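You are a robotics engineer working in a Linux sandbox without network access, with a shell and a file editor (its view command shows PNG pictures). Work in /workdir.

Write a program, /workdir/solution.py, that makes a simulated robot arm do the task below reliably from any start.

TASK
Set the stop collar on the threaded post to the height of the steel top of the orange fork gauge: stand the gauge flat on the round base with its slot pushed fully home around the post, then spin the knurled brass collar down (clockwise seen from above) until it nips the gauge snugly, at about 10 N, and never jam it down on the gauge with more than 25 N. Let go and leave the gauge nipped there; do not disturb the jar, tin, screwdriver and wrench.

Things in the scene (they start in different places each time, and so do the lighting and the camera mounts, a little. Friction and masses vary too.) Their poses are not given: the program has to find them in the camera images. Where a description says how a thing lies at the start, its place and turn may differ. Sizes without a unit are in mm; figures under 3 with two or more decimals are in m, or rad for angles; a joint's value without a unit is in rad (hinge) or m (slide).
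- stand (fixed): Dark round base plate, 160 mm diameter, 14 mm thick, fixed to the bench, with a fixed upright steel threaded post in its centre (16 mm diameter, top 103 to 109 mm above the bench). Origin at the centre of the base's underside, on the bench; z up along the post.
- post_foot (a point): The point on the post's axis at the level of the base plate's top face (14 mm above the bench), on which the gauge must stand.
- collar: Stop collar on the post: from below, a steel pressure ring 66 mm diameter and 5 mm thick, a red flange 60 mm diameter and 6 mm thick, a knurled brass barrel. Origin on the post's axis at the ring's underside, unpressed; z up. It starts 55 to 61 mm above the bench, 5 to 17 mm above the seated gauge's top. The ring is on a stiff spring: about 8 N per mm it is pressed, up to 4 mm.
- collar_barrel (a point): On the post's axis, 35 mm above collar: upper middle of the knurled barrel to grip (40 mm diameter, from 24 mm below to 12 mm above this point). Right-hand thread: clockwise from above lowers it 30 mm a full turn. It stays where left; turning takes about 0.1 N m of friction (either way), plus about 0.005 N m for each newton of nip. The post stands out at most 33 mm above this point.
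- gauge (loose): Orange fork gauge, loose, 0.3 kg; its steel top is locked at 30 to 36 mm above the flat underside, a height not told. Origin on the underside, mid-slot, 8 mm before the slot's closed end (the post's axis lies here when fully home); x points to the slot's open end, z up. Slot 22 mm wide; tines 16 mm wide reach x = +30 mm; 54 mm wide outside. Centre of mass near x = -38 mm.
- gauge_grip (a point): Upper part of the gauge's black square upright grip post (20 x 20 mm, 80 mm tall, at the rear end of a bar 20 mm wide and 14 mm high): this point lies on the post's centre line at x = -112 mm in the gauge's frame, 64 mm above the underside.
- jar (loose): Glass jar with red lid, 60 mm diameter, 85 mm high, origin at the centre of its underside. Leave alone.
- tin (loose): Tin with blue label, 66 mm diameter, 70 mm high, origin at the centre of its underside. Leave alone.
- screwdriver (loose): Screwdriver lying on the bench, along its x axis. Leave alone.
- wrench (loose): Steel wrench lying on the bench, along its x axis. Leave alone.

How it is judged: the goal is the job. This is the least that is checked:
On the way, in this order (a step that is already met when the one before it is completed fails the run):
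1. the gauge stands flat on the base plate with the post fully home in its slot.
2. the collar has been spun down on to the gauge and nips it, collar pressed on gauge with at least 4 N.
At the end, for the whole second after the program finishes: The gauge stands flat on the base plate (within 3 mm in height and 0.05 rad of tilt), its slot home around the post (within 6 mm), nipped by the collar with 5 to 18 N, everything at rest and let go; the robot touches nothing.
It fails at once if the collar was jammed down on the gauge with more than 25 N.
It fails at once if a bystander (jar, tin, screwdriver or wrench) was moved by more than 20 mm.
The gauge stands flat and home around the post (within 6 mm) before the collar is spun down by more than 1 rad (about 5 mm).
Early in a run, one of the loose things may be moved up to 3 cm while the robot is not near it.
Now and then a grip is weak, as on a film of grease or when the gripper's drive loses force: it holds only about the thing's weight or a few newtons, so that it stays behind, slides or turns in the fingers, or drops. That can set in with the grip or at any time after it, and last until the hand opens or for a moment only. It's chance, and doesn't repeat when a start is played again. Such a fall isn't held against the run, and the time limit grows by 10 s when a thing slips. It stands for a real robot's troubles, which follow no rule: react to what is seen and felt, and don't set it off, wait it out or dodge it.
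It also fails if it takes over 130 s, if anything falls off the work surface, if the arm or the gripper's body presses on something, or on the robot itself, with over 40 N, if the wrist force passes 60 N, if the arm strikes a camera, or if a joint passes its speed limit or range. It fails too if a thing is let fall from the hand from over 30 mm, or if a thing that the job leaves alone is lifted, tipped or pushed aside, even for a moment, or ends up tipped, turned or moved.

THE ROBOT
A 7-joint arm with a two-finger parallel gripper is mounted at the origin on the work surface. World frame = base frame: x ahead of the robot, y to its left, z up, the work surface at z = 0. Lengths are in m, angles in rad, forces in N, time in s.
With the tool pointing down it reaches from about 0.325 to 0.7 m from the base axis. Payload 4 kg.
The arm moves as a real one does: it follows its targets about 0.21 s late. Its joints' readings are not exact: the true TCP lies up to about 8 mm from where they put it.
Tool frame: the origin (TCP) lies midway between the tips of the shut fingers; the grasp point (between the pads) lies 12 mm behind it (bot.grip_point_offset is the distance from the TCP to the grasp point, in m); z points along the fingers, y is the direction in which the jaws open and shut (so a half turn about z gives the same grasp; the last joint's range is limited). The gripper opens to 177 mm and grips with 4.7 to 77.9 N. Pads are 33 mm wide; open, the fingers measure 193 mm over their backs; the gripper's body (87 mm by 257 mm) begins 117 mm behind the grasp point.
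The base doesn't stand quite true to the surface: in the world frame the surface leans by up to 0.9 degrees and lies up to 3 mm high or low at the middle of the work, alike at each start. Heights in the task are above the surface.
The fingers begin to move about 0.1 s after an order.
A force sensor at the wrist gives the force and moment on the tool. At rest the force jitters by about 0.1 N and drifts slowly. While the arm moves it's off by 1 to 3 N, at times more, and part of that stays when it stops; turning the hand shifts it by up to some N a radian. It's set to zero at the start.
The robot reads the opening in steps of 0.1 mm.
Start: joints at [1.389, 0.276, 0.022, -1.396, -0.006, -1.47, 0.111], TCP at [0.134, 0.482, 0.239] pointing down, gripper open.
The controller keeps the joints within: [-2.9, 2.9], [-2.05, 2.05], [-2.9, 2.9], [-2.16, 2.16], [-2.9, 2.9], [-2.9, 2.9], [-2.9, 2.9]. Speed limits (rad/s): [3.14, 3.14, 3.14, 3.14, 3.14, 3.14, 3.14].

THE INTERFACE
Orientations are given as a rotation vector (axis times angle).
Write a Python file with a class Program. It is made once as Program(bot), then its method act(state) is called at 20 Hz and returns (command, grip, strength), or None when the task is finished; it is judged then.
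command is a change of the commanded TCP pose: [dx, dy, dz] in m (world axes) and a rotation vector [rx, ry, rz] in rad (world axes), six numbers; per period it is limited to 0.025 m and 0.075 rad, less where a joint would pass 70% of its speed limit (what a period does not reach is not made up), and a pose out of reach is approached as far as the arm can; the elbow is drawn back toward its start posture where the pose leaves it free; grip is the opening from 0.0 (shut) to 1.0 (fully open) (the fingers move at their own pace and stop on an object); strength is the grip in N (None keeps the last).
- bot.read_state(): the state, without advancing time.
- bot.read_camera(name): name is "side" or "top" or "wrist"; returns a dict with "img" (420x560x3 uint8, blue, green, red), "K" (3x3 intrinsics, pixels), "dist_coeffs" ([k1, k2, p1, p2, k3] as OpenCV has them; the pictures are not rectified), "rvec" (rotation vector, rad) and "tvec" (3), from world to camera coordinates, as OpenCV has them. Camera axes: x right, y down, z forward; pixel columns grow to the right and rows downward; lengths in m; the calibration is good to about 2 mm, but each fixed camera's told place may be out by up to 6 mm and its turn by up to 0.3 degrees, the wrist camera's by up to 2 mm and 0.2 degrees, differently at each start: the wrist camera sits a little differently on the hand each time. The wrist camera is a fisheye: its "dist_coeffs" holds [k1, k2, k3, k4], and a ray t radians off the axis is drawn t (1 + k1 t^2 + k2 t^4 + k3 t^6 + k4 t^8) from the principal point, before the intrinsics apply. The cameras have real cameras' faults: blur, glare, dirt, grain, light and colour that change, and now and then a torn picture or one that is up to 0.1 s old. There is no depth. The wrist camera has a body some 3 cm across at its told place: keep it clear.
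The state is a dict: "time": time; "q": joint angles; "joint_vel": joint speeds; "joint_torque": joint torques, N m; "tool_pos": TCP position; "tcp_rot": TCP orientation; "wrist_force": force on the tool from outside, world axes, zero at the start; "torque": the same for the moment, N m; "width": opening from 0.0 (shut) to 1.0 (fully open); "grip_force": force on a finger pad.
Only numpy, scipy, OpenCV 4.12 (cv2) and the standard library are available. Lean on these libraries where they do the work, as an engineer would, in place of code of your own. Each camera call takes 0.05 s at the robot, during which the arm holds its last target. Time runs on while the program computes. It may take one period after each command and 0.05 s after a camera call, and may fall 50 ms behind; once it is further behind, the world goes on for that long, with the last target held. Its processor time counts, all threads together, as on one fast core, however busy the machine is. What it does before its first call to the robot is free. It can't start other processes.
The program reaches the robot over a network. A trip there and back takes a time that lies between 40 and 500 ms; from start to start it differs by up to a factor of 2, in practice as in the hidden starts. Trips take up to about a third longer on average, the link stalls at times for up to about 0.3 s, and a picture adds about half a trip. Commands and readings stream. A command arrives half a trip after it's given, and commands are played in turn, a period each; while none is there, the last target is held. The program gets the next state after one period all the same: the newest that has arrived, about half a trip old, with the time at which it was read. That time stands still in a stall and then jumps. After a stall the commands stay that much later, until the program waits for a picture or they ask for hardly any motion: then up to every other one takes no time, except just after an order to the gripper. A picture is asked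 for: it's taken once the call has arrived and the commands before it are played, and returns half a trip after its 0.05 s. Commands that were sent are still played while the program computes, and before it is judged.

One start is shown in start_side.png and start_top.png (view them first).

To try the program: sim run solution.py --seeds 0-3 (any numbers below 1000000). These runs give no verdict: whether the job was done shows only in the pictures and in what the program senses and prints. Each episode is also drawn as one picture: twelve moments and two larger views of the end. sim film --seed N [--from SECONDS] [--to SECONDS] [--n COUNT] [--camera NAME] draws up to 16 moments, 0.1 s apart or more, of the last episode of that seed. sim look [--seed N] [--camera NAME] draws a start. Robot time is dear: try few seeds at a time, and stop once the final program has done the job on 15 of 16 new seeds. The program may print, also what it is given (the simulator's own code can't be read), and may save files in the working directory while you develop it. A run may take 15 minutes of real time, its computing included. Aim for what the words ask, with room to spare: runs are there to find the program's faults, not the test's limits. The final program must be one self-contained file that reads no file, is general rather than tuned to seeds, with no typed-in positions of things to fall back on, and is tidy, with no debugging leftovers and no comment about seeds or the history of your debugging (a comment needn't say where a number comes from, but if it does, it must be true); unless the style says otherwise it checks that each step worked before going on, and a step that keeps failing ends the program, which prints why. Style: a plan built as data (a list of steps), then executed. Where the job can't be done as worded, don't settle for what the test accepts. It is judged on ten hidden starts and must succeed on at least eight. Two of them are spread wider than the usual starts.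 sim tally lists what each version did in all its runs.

View /workdir/start_side.png

View /workdir/start_top.png

```bash
cd /workdir; ls -la; sim --help; sim run --help; sim look --help; sim film --help; nproc; python3 -c "import cv2,scipy,numpy;print(cv2.__version__,scipy.__version__,numpy.__version__)"
```

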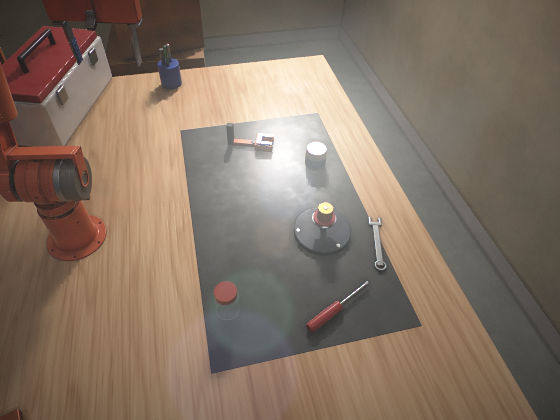

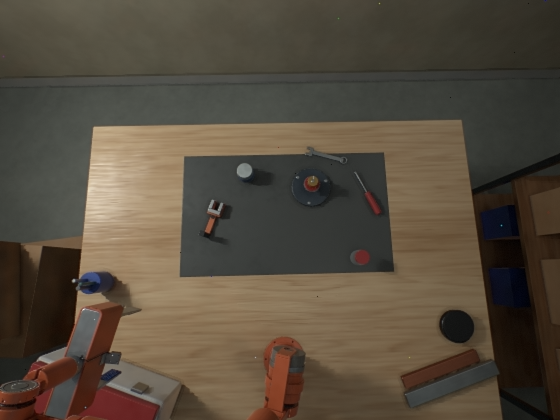

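```text
total 508
drwxr-xr-x  3 agent agent   4096 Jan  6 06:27 .
drwxr-xr-x 23 root  root    4096 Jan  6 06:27 ..
drwxr-xr-x  2 agent agent   4096 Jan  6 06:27 pics
-rw-r--r--  1 agent agent 289208 Jan  1  1970 start_side.png
-rw-r--r--  1 agent agent 215316 Jan  1  1970 start_top.png
usage: sim [-h] {run,look,film,tally} ...

positional arguments:
  {run,look,film,tally}

options:
  -h, --help            show this help message and exit
usage: sim run [-h] [--seeds SEEDS] [--film] program

positional arguments:
  program

options:
  -h, --help     show this help message and exit
  --seeds SEEDS
  --film
usage: sim look [-h] [--seed SEED] [--camera CAMERA]

options:
  -h, --help       show this help message and exit
  --seed SEED
  --camera CAMERA
usage: sim film [-h] [--seed SEED] [--from START] [--to STOP] [--n N]
                [--camera CAMERA]

options:
  -h, --help       show this help message and exit
  --seed SEED
  --from START
  --to STOP
  --n N
  --camera CAMERA
4
4.12.0 1.16.1 2.3.5
```

```bash
cd /workdir; for s in 0 1 2 3 4 5 6 7; do for c in top side; do sim look --seed $s --camera $c; done; done; sim look --seed 0 --camera wrist; ls pics; sim tally
```

```text
picture: /workdir/pics/look_1.png
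picture: /workdir/pics/look_2.png
picture: /workdir/pics/look_3.png
picture: /workdir/pics/look_4.png
picture: /workdir/pics/look_5.png
picture: /workdir/pics/look_6.png
picture: /workdir/pics/look_7.png
picture: /workdir/pics/look_8.png
picture: /workdir/pics/look_9.png
picture: /workdir/pics/look_10.png
picture: /workdir/pics/look_11.png
picture: /workdir/pics/look_12.png
picture: /workdir/pics/look_13.png
picture: /workdir/pics/look_14.png
picture: /workdir/pics/look_15.png
picture: /workdir/pics/look_16.png
picture: /workdir/pics/look_17.png
look_1.png
look_10.png
look_11.png
look_12.png
look_13.png
look_14.png
look_15.png
look_16.png
look_17.png
look_2.png
look_3.png
look_4.png
look_5.png
look_6.png
look_7.png
look_8.png
look_9.png
no runs yet
```

```bash
cd /workdir; mkdir -p dev; python3 -c "
import cv2,numpy as np
ims=[cv2.imread(f'pics/look_{i}.png') for i in range(1,17)]
print(ims[0].shape)
t=[cv2.resize(i[110:320,140:430],None,fx=1.7,fy=1.7,interpolation=cv2.INTER_CUBIC) for i in ims[0::2]]
cv2.imwrite('dev/tops.png',np.vstack([np.hstack(t[:4]),np.hstack(t[4:])]))
t=[cv2.resize(i[80:400,140:450],None,fx=1.6,fy=1.6,interpolation=cv2.INTER_CUBIC) for i in ims[1::2]]
cv2.imwrite('dev/sides.png',np.vstack([np.hstack(t[:4]),np.hstack(t[4:])]))
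"
```

View /workdir/dev/tops.png

View /workdir/dev/sides.png

View /workdir/pics/look_17.png

```text
(420, 560, 3)
```

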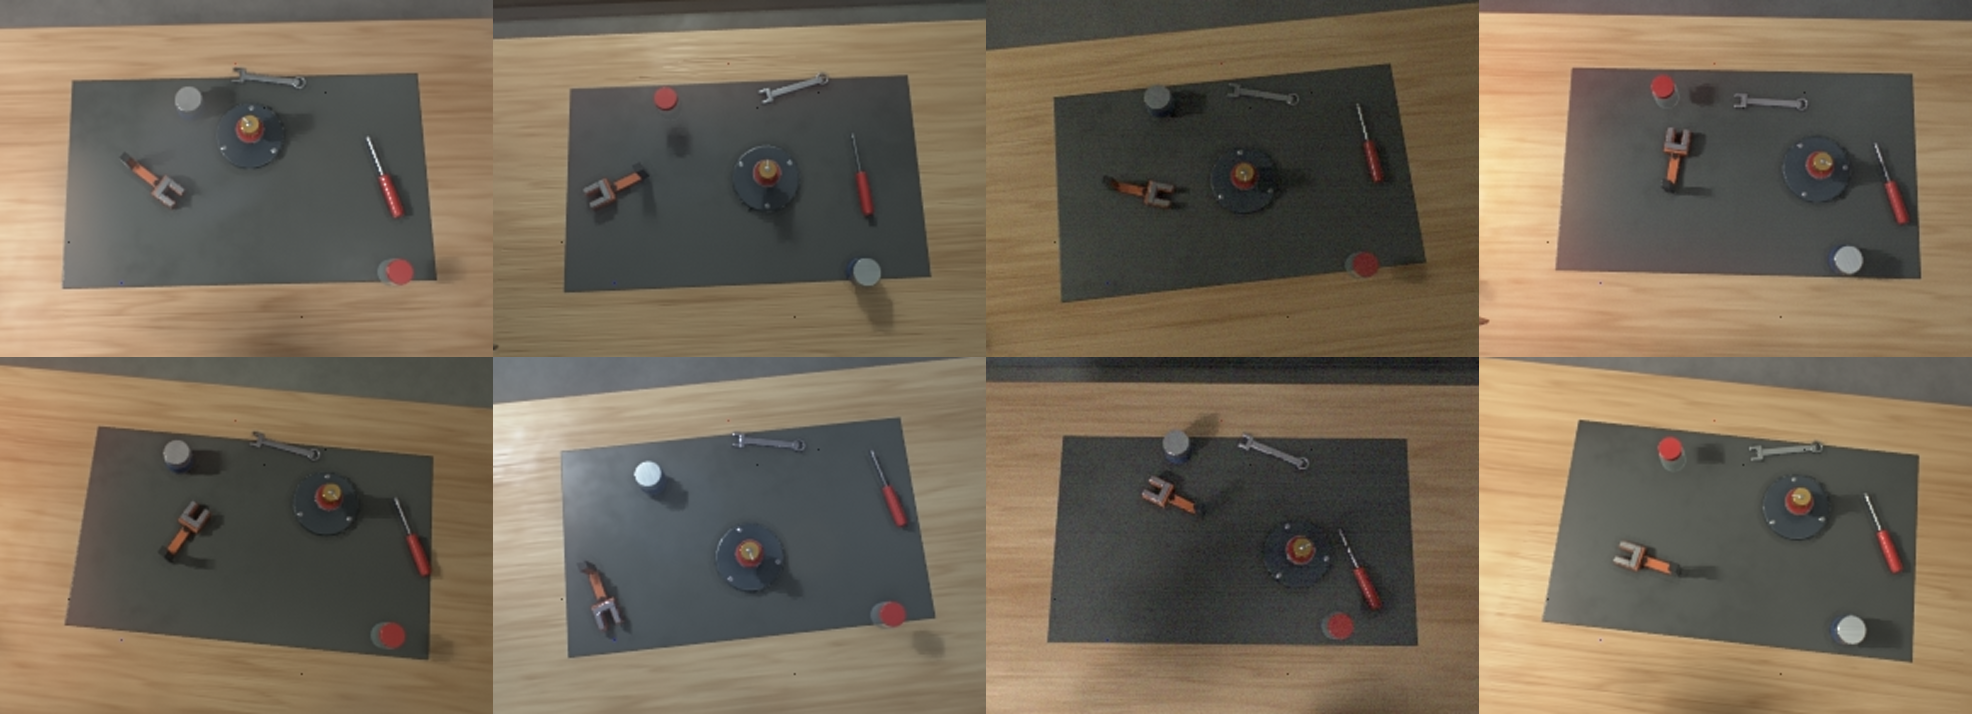

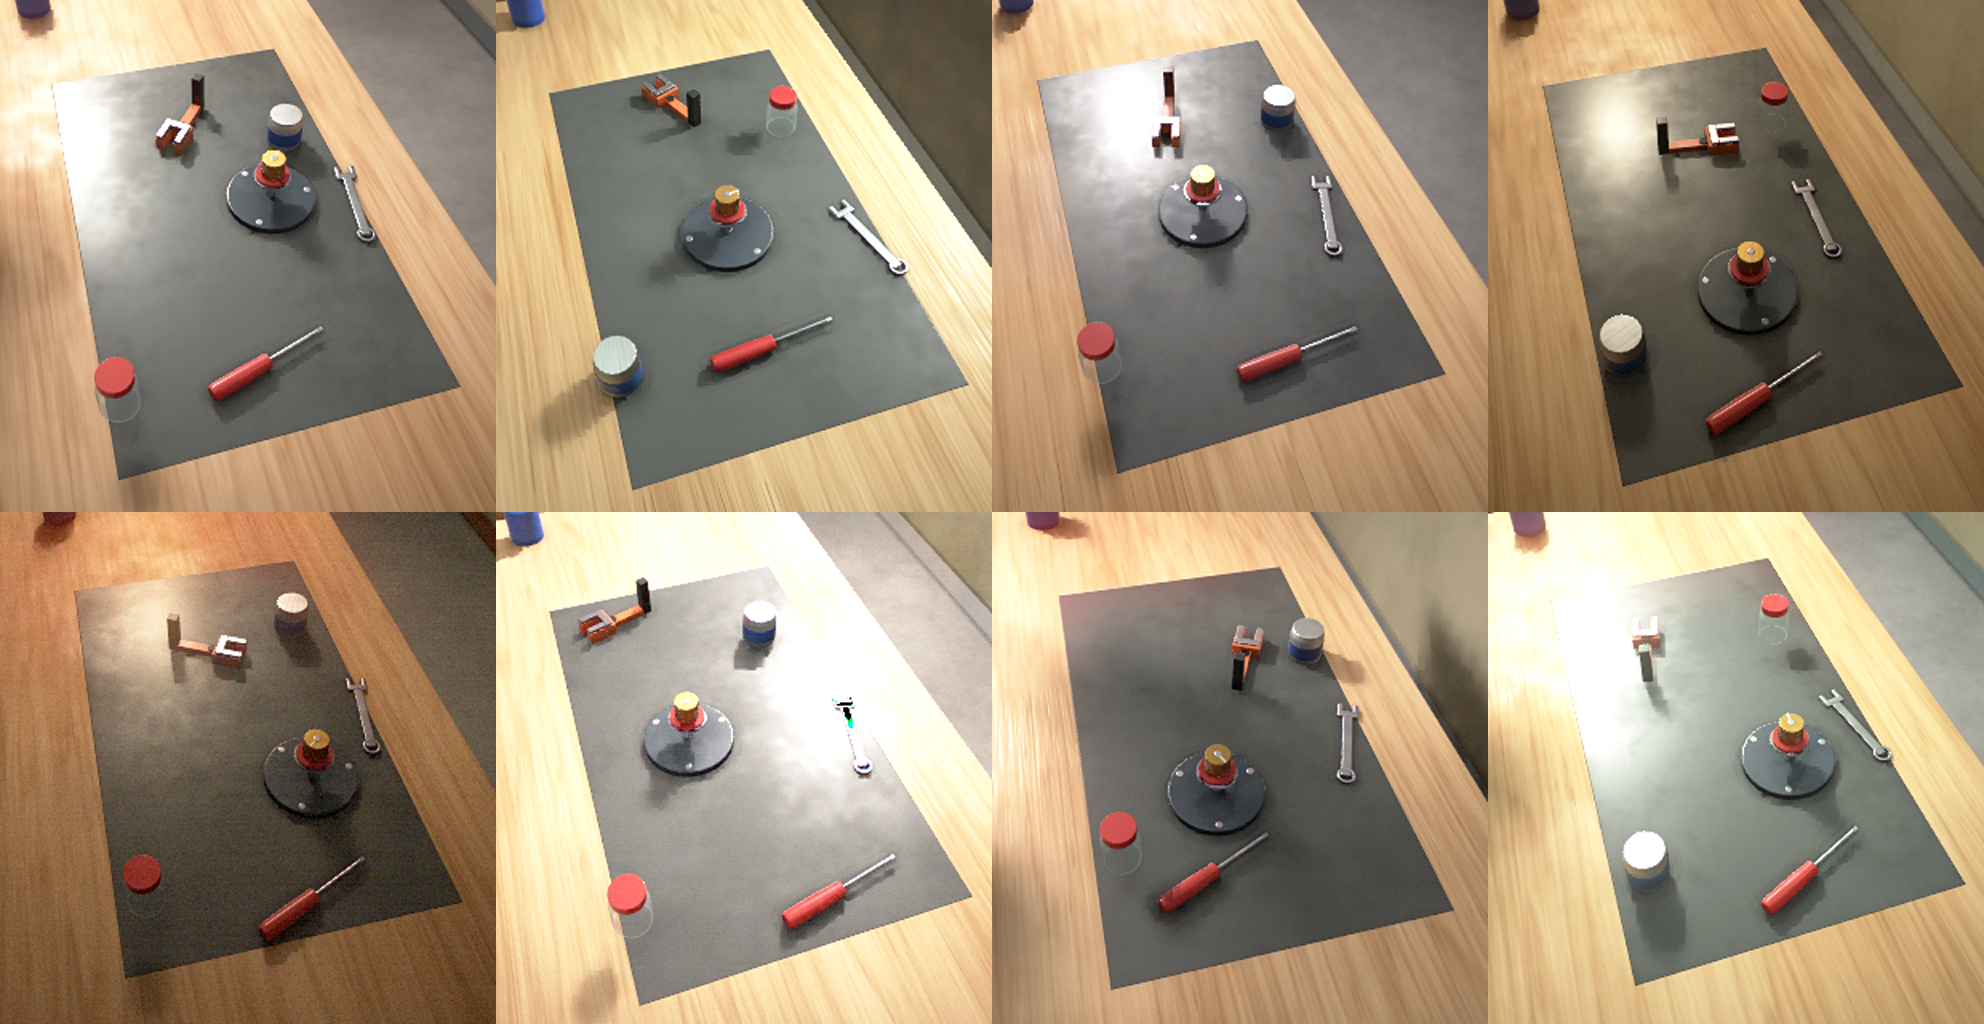

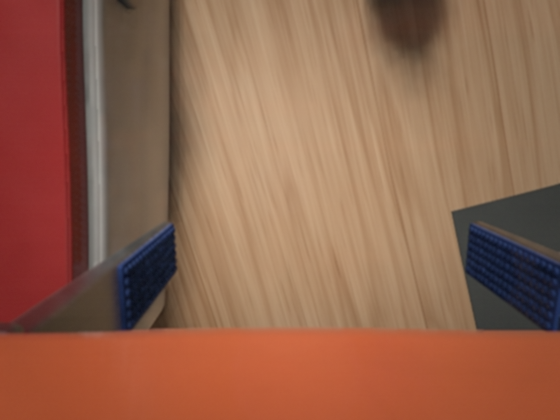

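```bash
cd /workdir; cat > dev/probe1.py <<'E'
import numpy as np, pickle, cv2
from scipy.spatial.transform import Rotation as Ro
np.set_printoptions(precision=4,suppress=True,linewidth=200)
class Program:
    def __init__(s,bot):
        s.bot=bot; s.g=s.run(); s.log=[]; s.pics=[]
        print([a for a in dir(bot) if not a.startswith('_')], bot.grip_point_offset)
    def snap(s,n):
        t0=s.bot.read_state()['time']
        c=s.bot.read_camera(n); st=s.bot.read_state(); s.pics.append((n,c,st))
        print(n,t0,st['time'])
        return c
    def move(s,p,R,T,grip=1.0):
        n=int(T*20); p0=s.p.copy(); R0=s.R; rv=(R*R0.inv()).as_rotvec()
        for i in range(1,n+1):
            u=i/n; u=u*u*(3-2*u)
            pn=p0+(np.array(p)-p0)*u; Rn=Ro.from_rotvec(rv*u)*R0
            c=np.r_[pn-s.p,(Rn*s.R.inv()).as_rotvec()]; s.p=pn; s.R=Rn
            yield c,grip,None
        for i in range(20): yield np.zeros(6),grip,None
    def run(s):
        st=s.st; print(st)
        s.p=np.array(st['tool_pos']); s.R=Ro.from_rotvec(st['tcp_rot']); print(s.R.as_matrix())
        for n in ('top','side','wrist'):
            c=s.snap(n); print({k:v for k,v in c.items() if k!='img'})
            R=cv2.Rodrigues(np.array(c['rvec'],float))[0]; C=-R.T@np.ravel(c['tvec']); print('C',C)
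        print('cam in tool',s.R.inv().apply(C-s.p)); print(s.R.as_matrix().T@R.T)
        R0=s.R
        Rz=lambda a:Ro.from_rotvec([0,0,a])
        yield from s.move([0.42,0.25,0.2],Rz(-0.8)*R0,2.5); s.snap('wrist'); print(s.st)
        yield from s.move([0.46,0.2,0.13],Rz(-1.4)*R0,1.5); s.snap('wrist'); print(s.st)
        yield from s.move([0.5,0.03,0.16],Rz(-1.4)*R0,1.5); s.snap('wrist'); s.snap('side');s.snap('top');print(s.st)
        yield from s.move([0.5,0.03,0.16],Rz(-1.4)*R0,1.5,0.12); s.snap('wrist'); print(s.st)
        yield from s.move([0.5,0.03,0.16],Rz(0.2)*R0,2,0.12); s.snap('wrist'); print(s.st)
        yield from s.move([0.5,0.03,0.16],Rz(-1.4)*R0,2,0.12); s.snap('wrist'); print(s.st)
        yield from s.move([0.5,0.03,0.16],Rz(-3)*R0,2,0.12); s.snap('wrist'); print(s.st)
        pickle.dump((s.log,s.pics),open('/workdir/dev/p1.pkl','wb'))
    def act(s,st):
        s.st=st
        r=next(s.g,None)
        s.log.append((st,s.p.copy(),s.R.as_rotvec()))
        return r
E
time sim run dev/probe1.py --seeds 0
```

```text
seed 0: ran (28.52 s)
  peaks (forces smoothed over 0.04 s; joint_speed as a share of its limit): {'wrist_N': 0.89, 'joint_speed': 0.37}
  printed:
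    ['MotionError', 'grip_point_offset', 'read_camera', 'read_state'] 0.0115
    {'time': 0.0, 'q': array([ 1.3908,  0.2798,  0.0262, -1.3963, -0.0041, -1.4714,  0.1115]), 'joint_vel': array([ 0.0013, -0.0006,  0.0009,  0.0006,  0.0015,  0.0008, -0.0011]), 'joint_torque': array([ -0.1718, -21.118 ,  -0.8191,  15.459 ,  -1.0187,   0.1315,   0.0222]), 'tool_pos': array([0.1303, 0.4821, 0.2362]), 'tcp_rot': array([ 2.4949,  1.9063, -0.0101]), 'wrist_force': array([0., 0., 0.]), 'torque': array([-0.0014, -0.0009, -0.002 ]), 'grip_force': 0.0, 'width': 0.9999098083427284}
    [[ 0.2627  0.9649 -0.0041]
     [ 0.9648 -0.2627 -0.0053]
     [-0.0062 -0.0025 -1.    ]]
    top 0.0 0.4167
    {'K': array([[304.605 ,   0.    , 287.2525],
           [  0.    , 304.605 , 210.515 ],
           [  0.    ,   0.    ,   1.    ]]), 'dist_coeffs': array([0., 0., 0., 0., 0.]), 'rvec': array([ 2.0945, -2.1484,  0.2182]), 'tvec': array([-0.0137,  0.5659,  1.1154])}
    C [ 0.3366 -0.0156  1.2046]
    side 0.4167 0.9667
    {'K': array([[428.3912,   0.    , 276.7963],
           [  0.    , 428.3912, 189.9787],
           [  0.    ,   0.    ,   1.    ]]), 'dist_coeffs': array([0., 0., 0., 0., 0.]), 'rvec': array([ 2.3723, -0.322 ,  0.1262]), 'tvec': array([-0.5473,  0.1479,  1.1378])}
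    C [ 0.35   -0.7904  0.9321]
    wrist 0.9667 1.5333
    {'K': array([[370.475 ,   0.    , 279.5   ],
           [  0.    , 371.4083, 209.5   ],
           [  0.    ,   0.    ,   1.    ]]), 'dist_coeffs': array([ 0.37  ,  1.0895, -2.0858,  0.9109]), 'rvec': array([-2.9096,  0.3903,  0.0452]), 'tvec': array([0.0268, 0.462 , 0.5672])}
    C [0.1256 0.5556 0.4597]
    cam in tool [ 0.0683 -0.0244 -0.2239]
    [[-0.0011 -0.9797 -0.2003]
     [ 1.     -0.001  -0.0007]
     [ 0.0005 -0.2003  0.9797]]
    wrist 5.0333 5.6333
    {'time': 5.0333, 'q': array([ 0.7742,  0.311 , -0.1791, -1.4621,  0.0556, -1.3727,  0.0922]), 'joint_vel': array([-0.0489, -0.0253,  0.0661, -0.0137, -0.0259,  0.0004,  0.0196]), 'joint_torque': array([ -2.0609, -28.2012,   0.4599,   8.4905,  -1.5681,   0.7153,   0.1752]), 'tool_pos': array([0.4245, 0.2508, 0.2022]), 'tcp_rot': array([-3.0436, -0.7778, -0.0011]), 'wrist_force': array([ 3.1209, -2.0068, -0.0803]), 'torque': array([-0.0654, -0.1099, -0.0254]), 'grip_force': 0.0, 'width': 0.9999098083427284}
    wrist 8.1333 8.7083
    {'time': 8.1333, 'q': array([ 0.627 ,  0.3803, -0.1577, -1.5629,  0.0623, -1.2066,  0.5585]), 'joint_vel': array([-0.0393, -0.0186,  0.0579, -0.0094, -0.0261,  0.0019,  0.0192]), 'joint_torque': array([ -2.0424, -30.9389,   0.2191,   8.2524,  -1.5478,   0.7712,   0.1626]), 'tool_pos': array([0.463 , 0.1996, 0.1307]), 'tcp_rot': array([ 3.1359, -0.1578, -0.0043]), 'wrist_force': array([ 4.0381, -4.7308, -0.1988]), 'torque': array([-0.1729, -0.1317, -0.0537]), 'grip_force': 0.0, 'width': 0.9999098083427284}
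    wrist 11.225 11.825
    side 11.825 12.4083
    top 12.4083 12.9667
    {'time': 11.225, 'q': array([ 0.2458,  0.3461, -0.1109, -1.5179,  0.0394, -1.2801,  0.2292]), 'joint_vel': array([-0.0323,  0.0002,  0.0424, -0.0004, -0.0179,  0.0014,  0.0169]), 'joint_torque': array([ -1.913 , -26.3977,   0.6507,  11.3258,  -1.5153,  -0.6686,   0.1172]), 'tool_pos': array([0.5041, 0.0301, 0.1619]), 'tcp_rot': array([-3.1376,  0.1555,  0.0007]), 'wrist_force': array([ 3.7077, -4.8368, -0.3066]), 'torque': array([-0.1854, -0.1223, -0.0552]), 'grip_force': 0.0, 'width': 0.9999098083427284}
    wrist 15.45 16.05
    {'time': 15.45, 'q': array([ 0.1955,  0.3304, -0.0425, -1.5328,  0.0143, -1.2788,  0.2512]), 'joint_vel': array([-0.0115, -0.003 ,  0.0171, -0.0045, -0.0062,  0.0005,  0.0051]), 'joint_torque': array([ -1.9796, -29.5731,   0.9029,   8.5013,  -1.5546,   0.8025,   0.1547]), 'tool_pos': array([0.5034, 0.0297, 0.1623]), 'tcp_rot': array([ 3.1376, -0.157 , -0.    ]), 'wrist_force': array([ 3.775 , -4.9014, -0.104 ]), 'torque': array([-0.1856, -0.12  , -0.0532]), 'grip_force': 0.0, 'width': 0.12016910935738444}
    wrist 19.05 19.6667
    {'time': 19.05, 'q': array([ 0.0579,  0.2973,  0.1391, -1.5697, -0.0434, -1.2768, -1.2968]), 'joint_vel': array([ 0.0423,  0.015 , -0.0535,  0.0194,  0.0189,  0.0008, -0.0152]), 'joint_torque': array([  2.1668, -15.7697,  -2.3842,  14.9614,  -0.1525,   0.727 ,  -0.1443]), 'tool_pos': array([0.5028, 0.0292, 0.1629]), 'tcp_rot': array([2.2975, 2.141 , 0.0003]), 'wrist_force': array([-0.8279, -0.1235, -0.1376]), 'torque': array([ 0.0048,  0.0429, -0.0049]), 'grip_force': 0.0, 'width': 0.12016910935738444}
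    wrist 22.6833 23.2667
    {'time': 22.6833, 'q': array([ 0.2479,  0.347 , -0.114 , -1.5166,  0.0406, -1.2798,  0.2298]), 'joint_vel': array([-0.036 , -0.0173,  0.0434, -0.0182, -0.0186, -0.0004,  0.0113]), 'joint_torque': array([ -1.9541, -29.9549,   0.5848,   8.4899,  -1.5598,  -0.7269,   0.149 ]), 'tool_pos': array([0.5045, 0.0301, 0.162 ]), 'tcp_rot': array([-3.1374,  0.1583, -0.0007]), 'wrist_force': array([ 3.8565, -4.9534, -0.1434]), 'torque': array([-0.1802, -0.1256, -0.0545]), 'grip_force': 0.0, 'width': 0.12016910935738444}
    wrist 26.2667 26.9167
    {'time': 26.2667, 'q': array([ 0.3272,  0.3725, -0.2259, -1.4966,  0.0849, -1.2841,  1.7908]), 'joint_vel': array([-0.0572, -0.014 ,  0.0817,  0.0025, -0.0343,  0.0009,  0.0392]), 'joint_torque': array([ -1.9308, -31.0039,   0.0488,  10.8958,  -1.5576,  -0.1883,   0.138 ]), 'tool_pos': array([0.5034, 0.0299, 0.1615]), 'tcp_rot': array([ 2.0737, -2.3576, -0.0015]), 'wrist_force': array([-1.5358, -9.7778, -0.5362]), 'torque': array([-0.3587,  0.0723, -0.0912]), 'grip_force': 0.0, 'width': 0.12016910935738444}
seed 0 drawn, picture: /workdir/pics/film_1_0.png
1 run

real	0m21.193s
user	0m0.025s
sys	0m0.000s
```

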